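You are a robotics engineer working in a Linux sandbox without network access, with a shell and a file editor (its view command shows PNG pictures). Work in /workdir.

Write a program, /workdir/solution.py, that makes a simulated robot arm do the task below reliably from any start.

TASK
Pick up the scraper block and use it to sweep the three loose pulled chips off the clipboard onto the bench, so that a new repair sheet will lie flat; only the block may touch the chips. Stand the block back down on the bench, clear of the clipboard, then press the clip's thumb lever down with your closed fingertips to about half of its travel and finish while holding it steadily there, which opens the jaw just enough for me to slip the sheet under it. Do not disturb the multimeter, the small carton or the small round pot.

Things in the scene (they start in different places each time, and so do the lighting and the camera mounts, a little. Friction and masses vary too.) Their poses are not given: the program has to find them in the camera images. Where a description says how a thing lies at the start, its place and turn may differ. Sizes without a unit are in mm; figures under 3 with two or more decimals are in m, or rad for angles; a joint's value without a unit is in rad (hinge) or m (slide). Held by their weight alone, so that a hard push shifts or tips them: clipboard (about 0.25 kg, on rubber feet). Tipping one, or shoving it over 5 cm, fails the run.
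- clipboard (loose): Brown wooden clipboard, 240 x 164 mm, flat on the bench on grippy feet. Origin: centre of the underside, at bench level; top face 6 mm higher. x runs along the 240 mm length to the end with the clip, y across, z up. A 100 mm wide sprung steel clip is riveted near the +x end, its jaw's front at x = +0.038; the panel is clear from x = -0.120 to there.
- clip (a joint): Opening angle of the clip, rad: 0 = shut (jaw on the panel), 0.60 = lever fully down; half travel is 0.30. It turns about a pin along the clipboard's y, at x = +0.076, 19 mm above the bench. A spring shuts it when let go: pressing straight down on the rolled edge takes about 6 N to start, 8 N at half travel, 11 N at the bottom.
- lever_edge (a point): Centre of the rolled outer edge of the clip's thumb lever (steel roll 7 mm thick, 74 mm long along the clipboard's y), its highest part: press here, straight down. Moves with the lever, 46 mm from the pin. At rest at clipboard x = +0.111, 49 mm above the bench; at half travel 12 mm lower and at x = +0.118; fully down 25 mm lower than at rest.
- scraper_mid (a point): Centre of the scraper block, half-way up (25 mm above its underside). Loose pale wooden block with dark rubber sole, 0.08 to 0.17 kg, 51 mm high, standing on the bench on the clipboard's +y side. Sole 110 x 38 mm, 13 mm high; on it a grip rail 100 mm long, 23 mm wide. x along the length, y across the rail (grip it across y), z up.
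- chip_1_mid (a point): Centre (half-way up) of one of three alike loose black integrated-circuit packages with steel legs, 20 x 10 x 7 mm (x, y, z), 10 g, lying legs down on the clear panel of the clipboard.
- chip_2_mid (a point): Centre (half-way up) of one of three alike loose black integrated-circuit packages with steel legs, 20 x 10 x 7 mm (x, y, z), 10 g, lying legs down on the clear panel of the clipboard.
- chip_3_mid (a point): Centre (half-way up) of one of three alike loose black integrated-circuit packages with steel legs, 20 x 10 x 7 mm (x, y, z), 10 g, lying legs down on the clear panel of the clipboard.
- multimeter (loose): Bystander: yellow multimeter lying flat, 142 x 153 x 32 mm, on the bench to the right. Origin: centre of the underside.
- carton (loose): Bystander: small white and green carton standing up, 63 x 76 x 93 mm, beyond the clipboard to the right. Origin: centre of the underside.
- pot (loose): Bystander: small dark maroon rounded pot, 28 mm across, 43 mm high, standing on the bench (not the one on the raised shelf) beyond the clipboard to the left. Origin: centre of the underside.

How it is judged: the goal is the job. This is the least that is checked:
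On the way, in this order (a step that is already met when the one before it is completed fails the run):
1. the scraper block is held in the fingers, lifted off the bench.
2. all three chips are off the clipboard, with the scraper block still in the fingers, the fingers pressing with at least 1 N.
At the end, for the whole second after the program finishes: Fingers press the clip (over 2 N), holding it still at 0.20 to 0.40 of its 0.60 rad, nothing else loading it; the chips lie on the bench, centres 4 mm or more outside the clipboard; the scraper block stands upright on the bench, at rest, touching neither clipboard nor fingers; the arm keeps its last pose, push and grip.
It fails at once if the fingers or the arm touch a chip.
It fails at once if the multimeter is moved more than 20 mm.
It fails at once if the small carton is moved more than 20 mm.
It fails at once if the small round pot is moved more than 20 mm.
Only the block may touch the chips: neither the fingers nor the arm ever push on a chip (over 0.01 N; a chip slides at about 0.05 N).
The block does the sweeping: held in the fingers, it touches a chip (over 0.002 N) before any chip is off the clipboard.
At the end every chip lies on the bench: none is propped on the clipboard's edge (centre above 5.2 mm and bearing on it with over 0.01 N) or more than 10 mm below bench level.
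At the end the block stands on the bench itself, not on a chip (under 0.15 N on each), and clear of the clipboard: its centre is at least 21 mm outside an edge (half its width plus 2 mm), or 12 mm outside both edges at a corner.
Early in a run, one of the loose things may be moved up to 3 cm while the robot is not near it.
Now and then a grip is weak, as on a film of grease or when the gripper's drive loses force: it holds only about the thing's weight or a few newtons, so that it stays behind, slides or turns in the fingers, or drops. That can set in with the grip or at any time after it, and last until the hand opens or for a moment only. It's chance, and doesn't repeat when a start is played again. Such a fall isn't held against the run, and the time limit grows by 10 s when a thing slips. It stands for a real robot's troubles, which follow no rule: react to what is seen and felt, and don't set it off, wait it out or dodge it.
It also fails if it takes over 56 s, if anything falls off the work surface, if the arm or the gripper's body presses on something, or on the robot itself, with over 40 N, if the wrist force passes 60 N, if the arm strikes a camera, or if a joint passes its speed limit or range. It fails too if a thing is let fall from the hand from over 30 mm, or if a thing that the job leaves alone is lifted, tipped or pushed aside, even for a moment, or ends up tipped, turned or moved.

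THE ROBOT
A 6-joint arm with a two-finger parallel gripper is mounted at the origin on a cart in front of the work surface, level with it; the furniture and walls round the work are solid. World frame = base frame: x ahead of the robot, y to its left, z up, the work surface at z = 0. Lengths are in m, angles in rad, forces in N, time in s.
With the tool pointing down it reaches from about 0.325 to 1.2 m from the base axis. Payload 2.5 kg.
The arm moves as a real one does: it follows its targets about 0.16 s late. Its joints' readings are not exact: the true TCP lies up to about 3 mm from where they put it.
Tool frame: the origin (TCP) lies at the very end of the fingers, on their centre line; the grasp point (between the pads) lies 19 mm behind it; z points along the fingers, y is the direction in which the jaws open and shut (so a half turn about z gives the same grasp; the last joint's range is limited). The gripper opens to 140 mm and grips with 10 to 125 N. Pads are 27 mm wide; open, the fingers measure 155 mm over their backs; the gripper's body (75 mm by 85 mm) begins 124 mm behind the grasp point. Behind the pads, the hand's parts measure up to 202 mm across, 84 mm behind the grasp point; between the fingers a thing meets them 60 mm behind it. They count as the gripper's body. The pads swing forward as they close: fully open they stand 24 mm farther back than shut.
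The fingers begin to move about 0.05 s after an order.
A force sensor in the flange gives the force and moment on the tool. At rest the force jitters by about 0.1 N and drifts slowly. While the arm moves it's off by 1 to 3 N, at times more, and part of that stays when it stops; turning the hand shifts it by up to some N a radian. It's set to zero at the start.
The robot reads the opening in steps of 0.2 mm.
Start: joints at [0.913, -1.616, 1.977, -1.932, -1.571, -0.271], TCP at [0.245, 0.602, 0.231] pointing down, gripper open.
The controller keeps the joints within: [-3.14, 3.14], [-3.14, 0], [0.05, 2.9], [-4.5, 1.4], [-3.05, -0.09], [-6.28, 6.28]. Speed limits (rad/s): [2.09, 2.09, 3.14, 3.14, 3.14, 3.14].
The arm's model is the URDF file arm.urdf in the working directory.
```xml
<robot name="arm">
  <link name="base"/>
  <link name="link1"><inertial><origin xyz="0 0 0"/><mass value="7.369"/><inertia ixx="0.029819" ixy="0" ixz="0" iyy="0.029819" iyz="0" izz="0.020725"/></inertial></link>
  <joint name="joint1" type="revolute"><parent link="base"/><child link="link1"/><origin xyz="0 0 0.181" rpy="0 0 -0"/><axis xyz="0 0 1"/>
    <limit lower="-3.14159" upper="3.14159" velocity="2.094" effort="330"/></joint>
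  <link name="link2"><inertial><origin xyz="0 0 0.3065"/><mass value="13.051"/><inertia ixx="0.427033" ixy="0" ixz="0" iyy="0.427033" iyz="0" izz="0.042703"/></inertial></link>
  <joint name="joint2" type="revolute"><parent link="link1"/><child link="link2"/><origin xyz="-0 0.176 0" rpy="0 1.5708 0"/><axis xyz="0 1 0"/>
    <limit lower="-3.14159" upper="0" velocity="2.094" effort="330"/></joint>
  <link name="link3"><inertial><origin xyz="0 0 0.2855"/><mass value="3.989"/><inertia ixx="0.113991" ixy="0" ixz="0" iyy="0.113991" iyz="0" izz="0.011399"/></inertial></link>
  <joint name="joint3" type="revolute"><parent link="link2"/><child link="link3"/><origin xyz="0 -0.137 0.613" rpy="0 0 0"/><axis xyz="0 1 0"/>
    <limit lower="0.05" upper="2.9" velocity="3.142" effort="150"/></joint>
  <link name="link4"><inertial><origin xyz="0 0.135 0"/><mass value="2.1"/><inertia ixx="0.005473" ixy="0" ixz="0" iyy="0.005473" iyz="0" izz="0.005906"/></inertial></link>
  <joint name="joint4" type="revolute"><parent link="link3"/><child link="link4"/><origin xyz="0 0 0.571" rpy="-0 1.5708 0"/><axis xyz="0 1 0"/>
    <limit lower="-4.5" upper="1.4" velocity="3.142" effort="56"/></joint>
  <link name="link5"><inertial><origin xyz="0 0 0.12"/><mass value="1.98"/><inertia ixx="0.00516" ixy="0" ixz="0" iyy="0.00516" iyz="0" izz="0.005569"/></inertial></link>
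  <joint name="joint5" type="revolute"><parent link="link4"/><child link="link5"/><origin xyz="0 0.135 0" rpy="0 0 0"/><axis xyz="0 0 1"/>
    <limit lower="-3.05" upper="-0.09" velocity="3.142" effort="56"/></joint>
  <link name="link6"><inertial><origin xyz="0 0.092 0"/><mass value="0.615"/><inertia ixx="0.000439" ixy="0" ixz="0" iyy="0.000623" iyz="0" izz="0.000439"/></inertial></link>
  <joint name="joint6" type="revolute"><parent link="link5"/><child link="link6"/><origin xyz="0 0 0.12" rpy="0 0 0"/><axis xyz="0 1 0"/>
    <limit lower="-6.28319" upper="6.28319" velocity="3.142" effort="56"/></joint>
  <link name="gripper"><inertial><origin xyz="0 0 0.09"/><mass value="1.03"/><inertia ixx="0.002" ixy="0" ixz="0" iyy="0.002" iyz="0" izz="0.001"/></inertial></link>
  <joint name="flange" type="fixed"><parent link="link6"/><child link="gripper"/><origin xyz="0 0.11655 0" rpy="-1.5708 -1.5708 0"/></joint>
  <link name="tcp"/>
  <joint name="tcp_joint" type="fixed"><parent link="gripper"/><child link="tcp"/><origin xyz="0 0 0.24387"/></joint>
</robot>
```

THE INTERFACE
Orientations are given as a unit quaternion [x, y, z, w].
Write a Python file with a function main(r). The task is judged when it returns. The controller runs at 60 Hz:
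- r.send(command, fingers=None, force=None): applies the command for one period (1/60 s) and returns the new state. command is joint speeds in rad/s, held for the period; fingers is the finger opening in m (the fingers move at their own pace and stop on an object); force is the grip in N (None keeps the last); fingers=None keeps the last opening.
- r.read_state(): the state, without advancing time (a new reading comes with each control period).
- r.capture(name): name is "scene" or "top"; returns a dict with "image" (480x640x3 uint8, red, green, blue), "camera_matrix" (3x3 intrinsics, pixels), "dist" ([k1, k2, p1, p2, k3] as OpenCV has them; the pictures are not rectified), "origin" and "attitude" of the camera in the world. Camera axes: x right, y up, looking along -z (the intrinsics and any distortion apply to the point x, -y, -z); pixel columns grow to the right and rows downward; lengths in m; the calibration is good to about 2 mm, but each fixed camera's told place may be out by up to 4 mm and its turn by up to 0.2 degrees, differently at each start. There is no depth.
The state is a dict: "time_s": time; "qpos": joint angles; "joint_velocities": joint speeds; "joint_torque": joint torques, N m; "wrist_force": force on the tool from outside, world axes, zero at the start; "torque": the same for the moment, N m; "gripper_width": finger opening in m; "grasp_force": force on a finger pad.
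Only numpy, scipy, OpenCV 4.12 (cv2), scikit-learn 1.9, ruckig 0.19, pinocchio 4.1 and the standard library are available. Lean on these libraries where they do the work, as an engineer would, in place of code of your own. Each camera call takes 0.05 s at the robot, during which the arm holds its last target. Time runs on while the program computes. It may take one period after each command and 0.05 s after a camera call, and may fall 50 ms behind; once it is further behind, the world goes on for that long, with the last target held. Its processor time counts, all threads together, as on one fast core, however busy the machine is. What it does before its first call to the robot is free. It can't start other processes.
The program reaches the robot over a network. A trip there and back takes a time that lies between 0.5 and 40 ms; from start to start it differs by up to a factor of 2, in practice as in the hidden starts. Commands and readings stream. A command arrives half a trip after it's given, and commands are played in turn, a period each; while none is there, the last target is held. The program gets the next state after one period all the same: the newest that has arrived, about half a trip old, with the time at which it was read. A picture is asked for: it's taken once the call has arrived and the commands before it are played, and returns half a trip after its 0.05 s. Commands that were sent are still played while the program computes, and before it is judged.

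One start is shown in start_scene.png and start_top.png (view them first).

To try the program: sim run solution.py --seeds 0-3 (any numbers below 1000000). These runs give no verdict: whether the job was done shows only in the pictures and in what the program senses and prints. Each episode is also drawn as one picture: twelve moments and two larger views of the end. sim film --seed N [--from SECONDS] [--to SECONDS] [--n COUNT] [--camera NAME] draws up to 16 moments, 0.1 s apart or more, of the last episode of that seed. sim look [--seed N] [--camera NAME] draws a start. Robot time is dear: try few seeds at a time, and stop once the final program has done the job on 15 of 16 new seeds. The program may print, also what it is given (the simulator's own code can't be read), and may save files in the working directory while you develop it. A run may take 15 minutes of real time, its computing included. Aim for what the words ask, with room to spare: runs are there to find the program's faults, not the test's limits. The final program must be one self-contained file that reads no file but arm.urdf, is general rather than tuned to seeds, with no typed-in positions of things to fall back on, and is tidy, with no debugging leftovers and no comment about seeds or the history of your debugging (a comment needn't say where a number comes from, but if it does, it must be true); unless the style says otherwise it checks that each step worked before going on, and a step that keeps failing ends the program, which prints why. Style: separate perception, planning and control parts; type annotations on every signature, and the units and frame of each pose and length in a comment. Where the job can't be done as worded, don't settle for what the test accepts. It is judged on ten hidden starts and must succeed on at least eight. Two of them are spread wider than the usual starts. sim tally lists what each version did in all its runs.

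View /workdir/start_scene.png

View /workdir/start_top.png

```bash
cd /workdir; ls -la; sim --help; sim run --help; sim look --help; sim film --help; nproc; python -V
```

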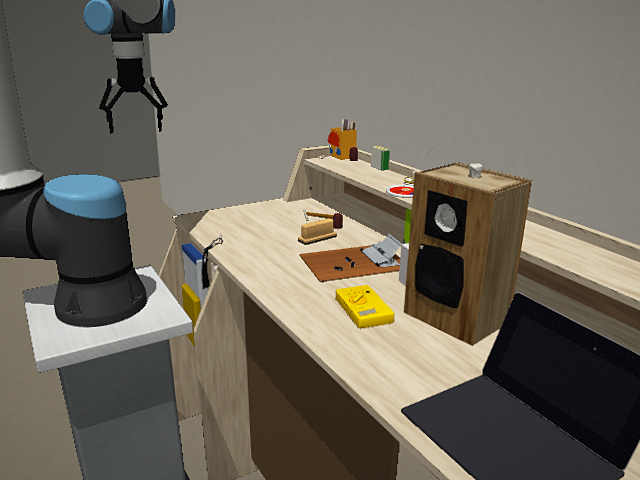

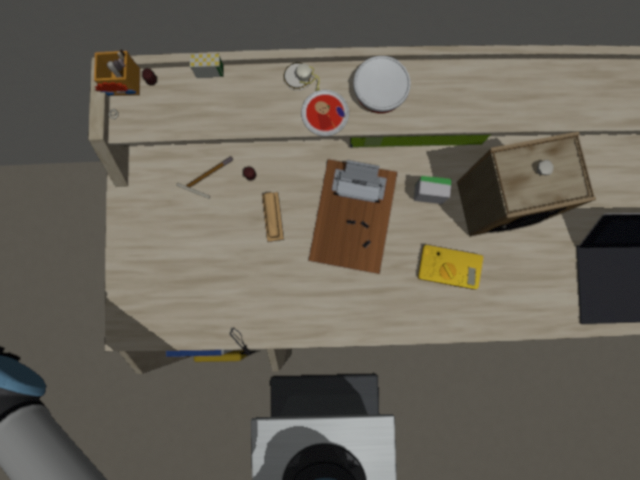

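```text
total 780
drwxr-xr-x  3 agent agent   4096 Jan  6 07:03 .
drwxr-xr-x 23 root  root    4096 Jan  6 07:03 ..
-rw-r--r--  1 agent agent   2862 Jan  1  1970 arm.urdf
drwxr-xr-x  2 agent agent   4096 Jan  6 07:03 pics
-rw-r--r--  1 agent agent 476529 Jan  1  1970 start_scene.png
-rw-r--r--  1 agent agent 300415 Jan  1  1970 start_top.png
usage: sim [-h] {run,look,film,tally} ...

positional arguments:
  {run,look,film,tally}

options:
  -h, --help            show this help message and exit
usage: sim run [-h] [--seeds SEEDS] [--film] program

positional arguments:
  program

options:
  -h, --help     show this help message and exit
  --seeds SEEDS
  --film
usage: sim look [-h] [--seed SEED] [--camera CAMERA]

options:
  -h, --help       show this help message and exit
  --seed SEED
  --camera CAMERA
usage: sim film [-h] [--seed SEED] [--from START] [--to STOP] [--n N]
                [--camera CAMERA]

options:
  -h, --help       show this help message and exit
  --seed SEED
  --from START
  --to STOP
  --n N
  --camera CAMERA
4
Python 3.13.15
```

```bash
cd /workdir; mkdir -p data; cat > grab.py <<'E'
import numpy as np, pickle, time, os, glob
def main(r):
    s=r.read_state(); print(s)
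    out={}
    for n in ("scene","top"):
        c=r.capture(n); out[n]=c
        print(n,{k:v for k,v in c.items() if k!="image"})
    out['top2']=r.capture('top')
    out['scene2']=r.capture('scene')
    print(r.read_state()['time_s'])
    k=len(glob.glob('data/g*.pkl'))
    pickle.dump(out,open(f'data/g{k}.pkl','wb'))
E
time sim run grab.py --seeds 0-1; ls data pics; time sim look --seed 2 --camera top; sim tally
```

```text
seed 0: ran (1.5 s)
  peaks (forces smoothed over 0.04 s; joint_speed as a share of its limit): {'wrist_N': 0.02, 'joint_speed': 0.0}
  printed:
    {'time_s': 0.0, 'qpos': array([ 0.91299638, -1.61630178,  1.97740703, -1.9318988 , -1.570801  ,
           -0.27100939]), 'joint_velocities': array([ 0.00108653, -0.0003516 , -0.0032631 ,  0.00024402, -0.0026594 ,
           -0.00024866]), 'joint_torque': array([ 2.42738981e-03, -4.03359493e+01, -4.46031612e+01, -4.26477299e+00,
           -1.32064135e-02,  1.41974721e-03]), 'wrist_force': array([0., 0., 0.]), 'torque': array([-5.45819572e-05, -7.67985576e-04,  4.64562462e-04]), 'grasp_force': 0.0, 'gripper_width': 0.14003000000000002}
    scene {'camera_matrix': array([[544.29047808,   0.        , 317.4409387 ],
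           [  0.        , 544.29047808, 234.31788088],
           [  0.        ,   0.        ,   1.        ]]), 'dist': array([-0.09585063,  0.        ,  0.        ,  0.        ,  0.        ]), 'origin': array([-0.11777766, -1.12369902,  0.5385391 ]), 'attitude': array([ 0.55271345, -0.14352091, -0.23071641,  0.78783217])}
    top {'camera_matrix': array([[610.20101135,   0.        , 325.27798685],
           [  0.        , 610.20101135, 231.8461688 ],
           [  0.        ,   0.        ,   1.        ]]), 'dist': array([-0.11855123,  0.        ,  0.        ,  0.        ,  0.        ]), 'origin': array([0.41505186, 0.01396006, 1.3655244 ]), 'attitude': array([ 0.04041593, -0.04168803, -0.70443141,  0.70739314])}
    0.2
seed 1: ran (1.5 s)
  peaks (forces smoothed over 0.04 s; joint_speed as a share of its limit): {'wrist_N': 0.02, 'joint_speed': 0.0}
  printed:
    {'time_s': 0.0, 'qpos': array([ 0.91300076, -1.61629777,  1.97740092, -1.93190316, -1.57079976,
           -0.27099781]), 'joint_velocities': array([-0.00019267,  0.00055015, -0.00299026,  0.00093692,  0.00090023,
            0.00136541]), 'joint_torque': array([ 3.28060453e-03, -4.03411087e+01, -4.46012139e+01, -4.26418869e+00,
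           -8.85862113e-03,  3.50988993e-03]), 'wrist_force': array([0., 0., 0.]), 'torque': array([0.00890139, 0.00593392, 0.00335414]), 'grasp_force': 0.0, 'gripper_width': 0.14003000000000002}
    scene {'camera_matrix': array([[544.29047808,   0.        , 317.4409387 ],
           [  0.        , 544.29047808, 234.31788088],
           [  0.        ,   0.        ,   1.        ]]), 'dist': array([-0.09585063,  0.        ,  0.        ,  0.        ,  0.        ]), 'origin': array([-0.10247179, -1.10589838,  0.54312366]), 'attitude': array([ 0.54890788, -0.15374596, -0.22364321,  0.79059853])}
    top {'camera_matrix': array([[610.20101135,   0.        , 325.27798685],
           [  0.        , 610.20101135, 231.8461688 ],
           [  0.        ,   0.        ,   1.        ]]), 'dist': array([-0.11855123,  0.        ,  0.        ,  0.        ,  0.        ]), 'origin': array([0.41730164, 0.0025145 , 1.36262864]), 'attitude': array([-0.02983691,  0.03480597,  0.71305449, -0.69960817])}
    0.2
2 run
data:
g0.pkl
g1.pkl

pics:
picture: /workdir/pics/look_1.png
version 1, grab.py: 2 runs, on seeds 0-1; peak wrist force 0 N, highest fall 0 mm, largest shift of a thing to be left alone 0 mm
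The program as it stands hasn't run.

real	0m7.856s
user	0m0.035s
sys	0m0.012s

real	0m3.453s
user	0m0.036s
sys	0m0.000s
```

```bash
cd /workdir; sed -i '/print(/d; s/s=r.read_state().*//' grab.py; cat grab.py; sim run grab.py --seeds 2-11 | tail -5; cat > view.py <<'E'
import pickle,cv2,numpy as np,sys
for cam,(x0,x1,y0,y1) in (('top',(170,520,110,350)),('scene',(240,470,180,340))):
  ims=[]
  for k in range(12):
    d=pickle.load(open(f'data/g{k}.pkl','rb'))
    im=d[cam]['image'][y0:y1,x0:x1,::-1]
    f=1.7 if cam=='top' else 2.6
    ims.append(cv2.resize(im,None,fx=f,fy=f,interpolation=cv2.INTER_CUBIC))
  cv2.imwrite(f'pics/all_{cam}.png',np.vstack([np.hstack(ims[i:i+3]) for i in range(0,12,3)]))
E
python view.py
```

View /workdir/pics/all_top.png

View /workdir/pics/all_scene.png

```text
import numpy as np, pickle, time, os, glob
def main(r):
    out={}
    for n in ("scene","top"):
        c=r.capture(n); out[n]=c
    out['top2']=r.capture('top')
    out['scene2']=r.capture('scene')
    k=len(glob.glob('data/g*.pkl'))
    pickle.dump(out,open(f'data/g{k}.pkl','wb'))
seed 10: ran (1.5 s)
  peaks (forces smoothed over 0.04 s; joint_speed as a share of its limit): {'wrist_N': 0.02, 'joint_speed': 0.0}
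seed 11: ran (1.5 s)
  peaks (forces smoothed over 0.04 s; joint_speed as a share of its limit): {'wrist_N': 0.02, 'joint_speed': 0.0}
10 run
```

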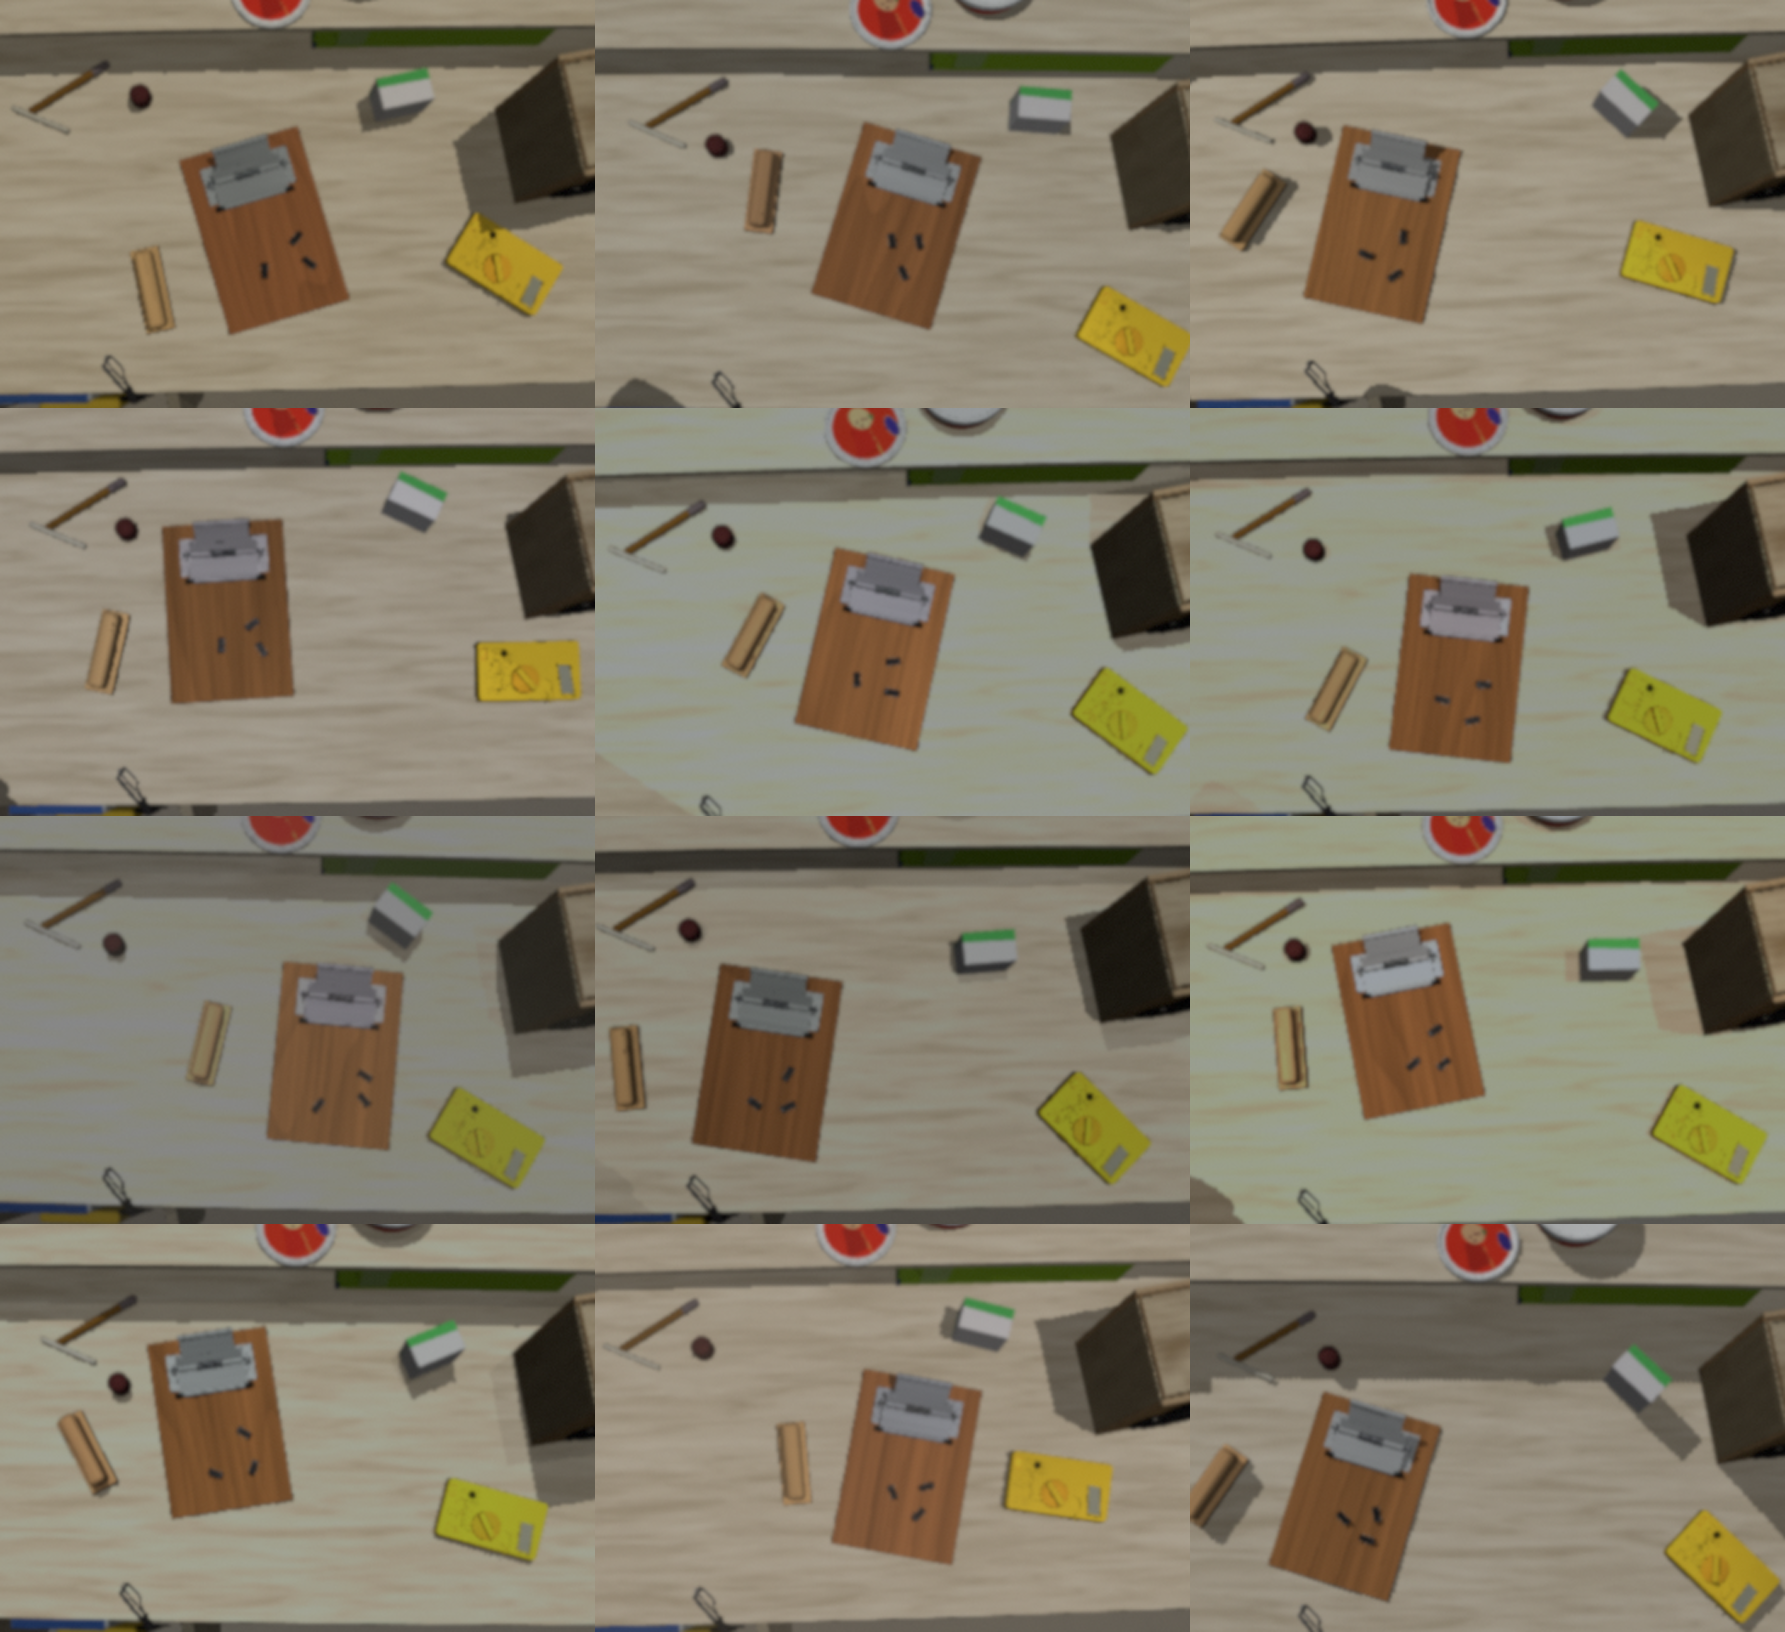

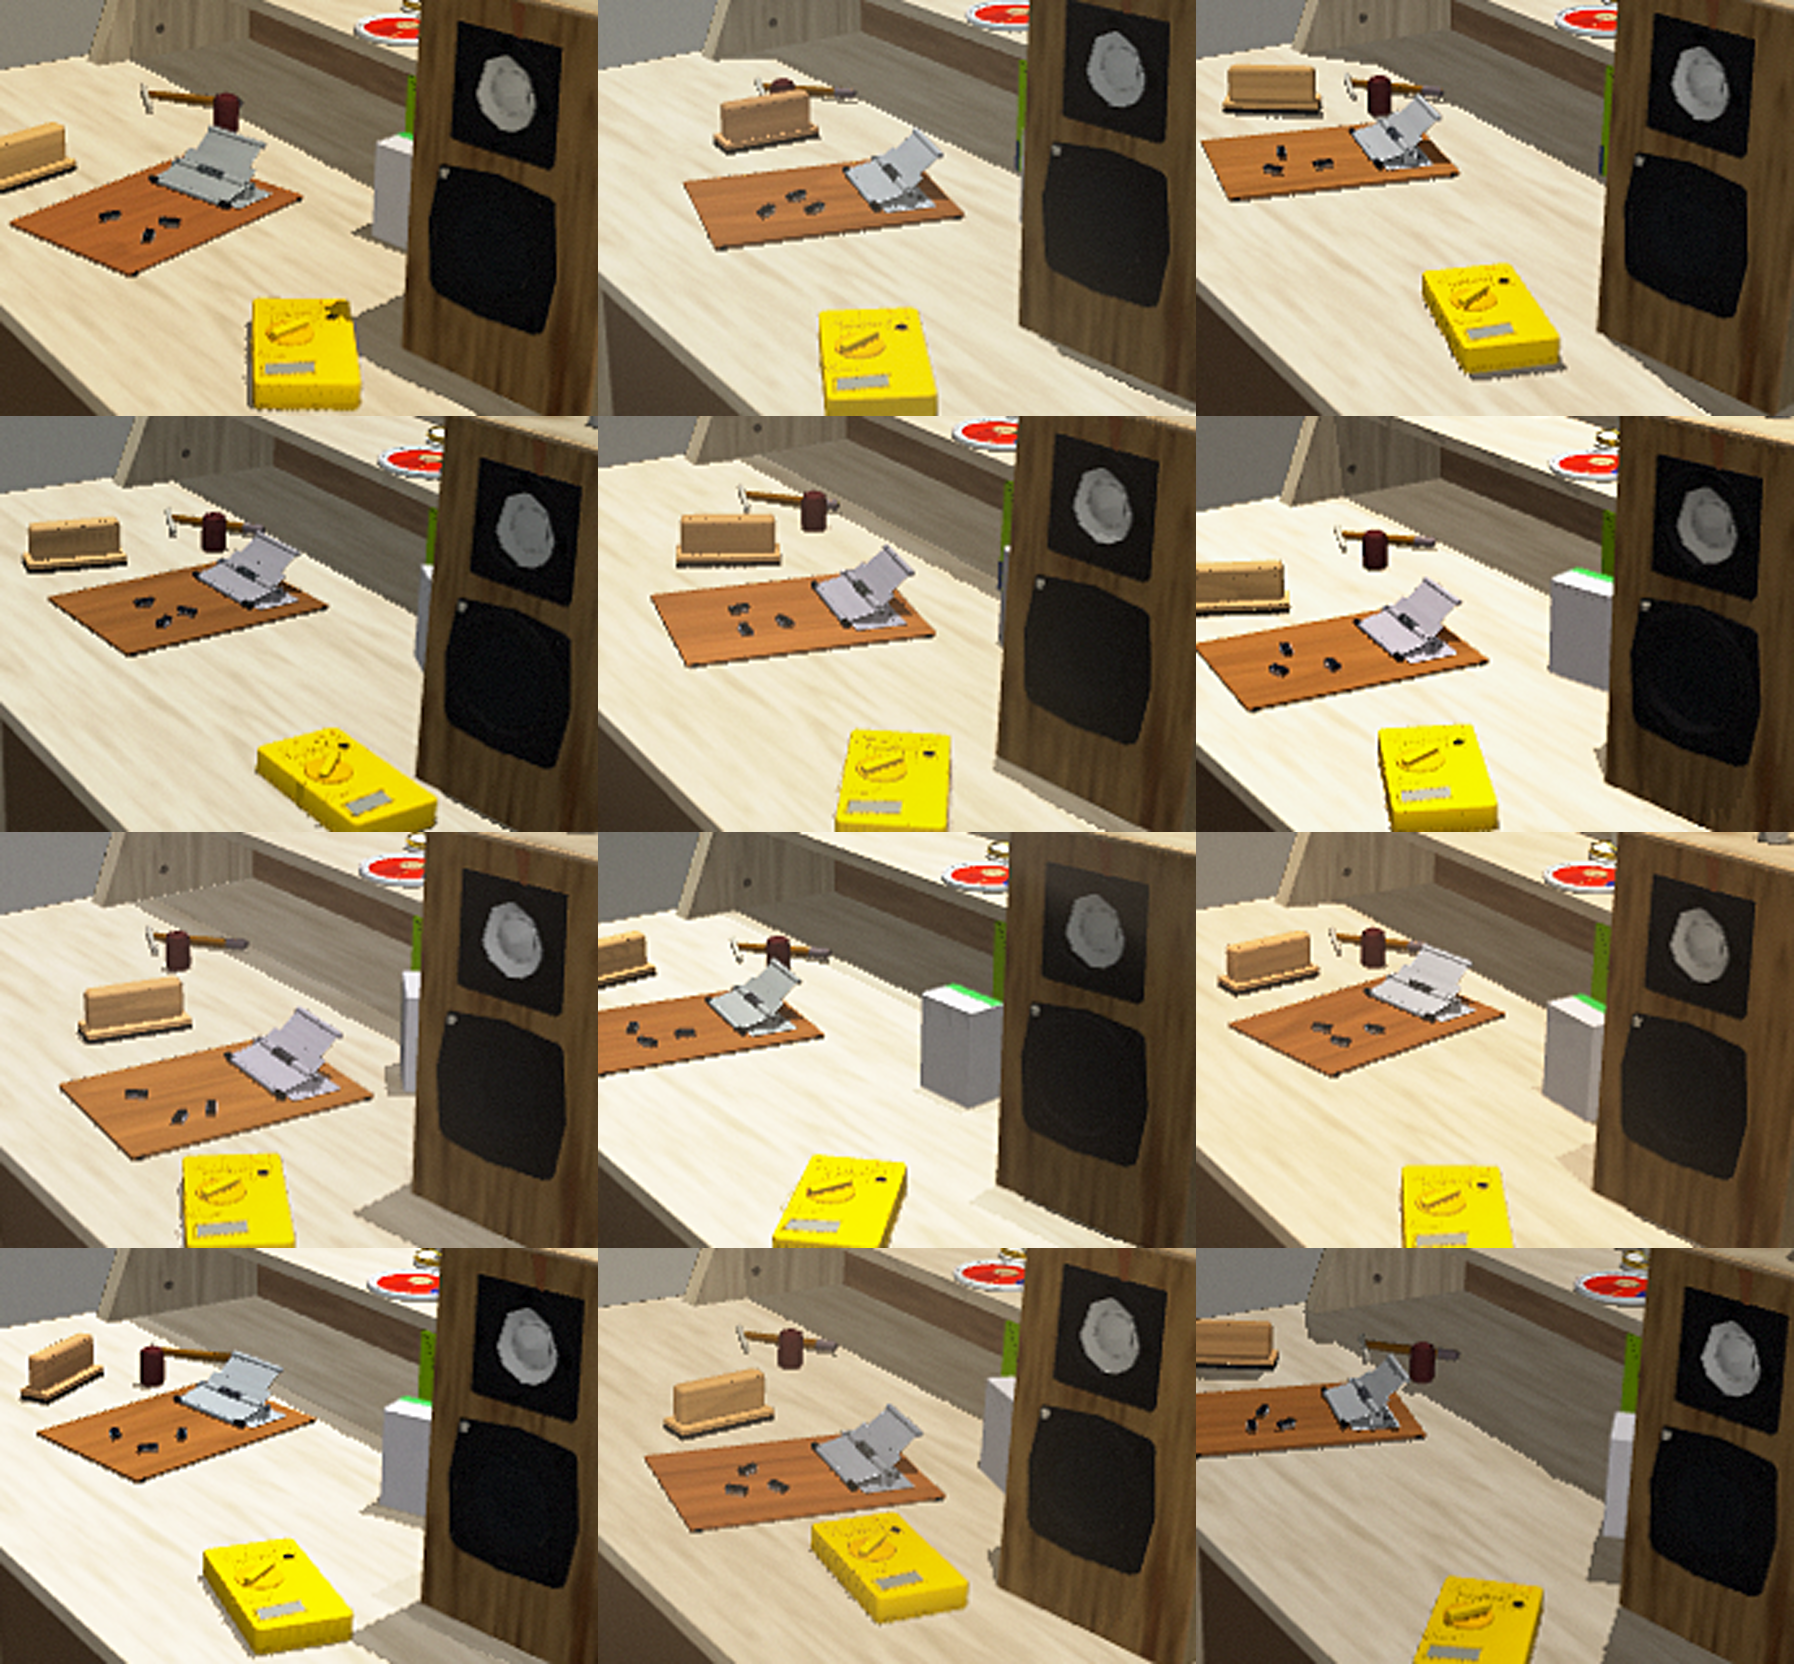

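```bash
cd /workdir; cat > dev.py <<'E'
import pickle,cv2,numpy as np
from scipy.spatial.transform import Rotation as Ro
def load(k): return pickle.load(open(f'data/g{k}.pkl','rb'))
def proj(c,P):
    R=Ro.from_quat(c['attitude']).as_matrix()
    p=(np.asarray(P,float)-c['origin'])@R*[1,-1,-1]
    xy=p[...,:2]/p[...,2:]; r2=(xy**2).sum(-1,keepdims=True)
    xy=xy*(1+c['dist'][0]*r2); K=c['camera_matrix']
    return xy*[K[0,0],K[1,1]]+K[:2,2]
def ray(c,uv):
    xy=cv2.undistortPoints(np.array([[uv]],float),c['camera_matrix'],c['dist'])[0,0]
    d=Ro.from_quat(c['attitude']).as_matrix()@[xy[0],-xy[1],-1]; return d/np.linalg.norm(d)
def ortho(c,z=0,x=(0.28,0.9),y=(-0.5,0.55),s=0.001):
    X,Y=np.meshgrid(np.arange(x[1],x[0],-s),np.arange(y[1],y[0],-s),indexing='ij')
    uv=proj(c,np.stack([X,Y,X*0+z],-1)).astype(np.float32)
    return cv2.remap(c['image'],uv[...,0],uv[...,1],cv2.INTER_CUBIC)
E
cat > v2.py <<'E'
from dev import *
ims=[ortho(load(k)['top']) for k in range(12)]
m=np.median(ims,0).astype(np.uint8)
o=np.vstack([m,ims[10]])[...,::-1].copy()
for x in np.arange(.3,.9,.1):
    for off in (0,m.shape[0]):
        cv2.putText(o,f'{x:.1f}',(0,int((0.9-x)*1000)+off),0,.5,(0,0,255)); cv2.line(o,(0,int((0.9-x)*1000)+off),(1050,int((0.9-x)*1000)+off),(0,0,255))
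for y in np.arange(-.4,.55,.1):
    cv2.putText(o,f'{y:.1f}',(int((0.55-y)*1000),12),0,.5,(0,0,255)); cv2.line(o,(int((0.55-y)*1000),0),(int((0.55-y)*1000),2000),(0,0,255))
cv2.imwrite('pics/o.png',o)
# camera error from the static bench texture
def g(i):
    a=np.log(cv2.cvtColor(i,cv2.COLOR_RGB2GRAY).astype(np.float32)+5); return a-cv2.GaussianBlur(a,(0,0),8)
for k in range(12):
    t=g(ims[0])[120:240,140:270]; r=cv2.matchTemplate(g(ims[k])[100:260,120:290],t,cv2.TM_CCOEFF_NORMED)
    print(k,np.array(np.unravel_index(r.argmax(),r.shape))-20,r.max())
d=load(0); print(np.std(d['top']['image'].astype(float)-d['top2']['image'])/1.41, np.std(d['scene']['image'].astype(float)-d['scene2']['image'])/1.41)
E
python v2.py
```

View /workdir/pics/o.png

```text
0 [0 0] 0.99999994
1 [-8  8] 0.5166212
2 [-8  6] 0.53078127
3 [-3  9] 0.47803703
4 [1 6] 0.6187768
5 [-3  7] 0.54894036
6 [-4  6] 0.5960235
7 [-5  5] 0.5643018
8 [-6 12] 0.49878865
9 [-14  14] 0.6354043
10 [-5  4] 0.5826417
11 [1 8] 0.7324597
0.6157789920838027 1.7600494258862545
```

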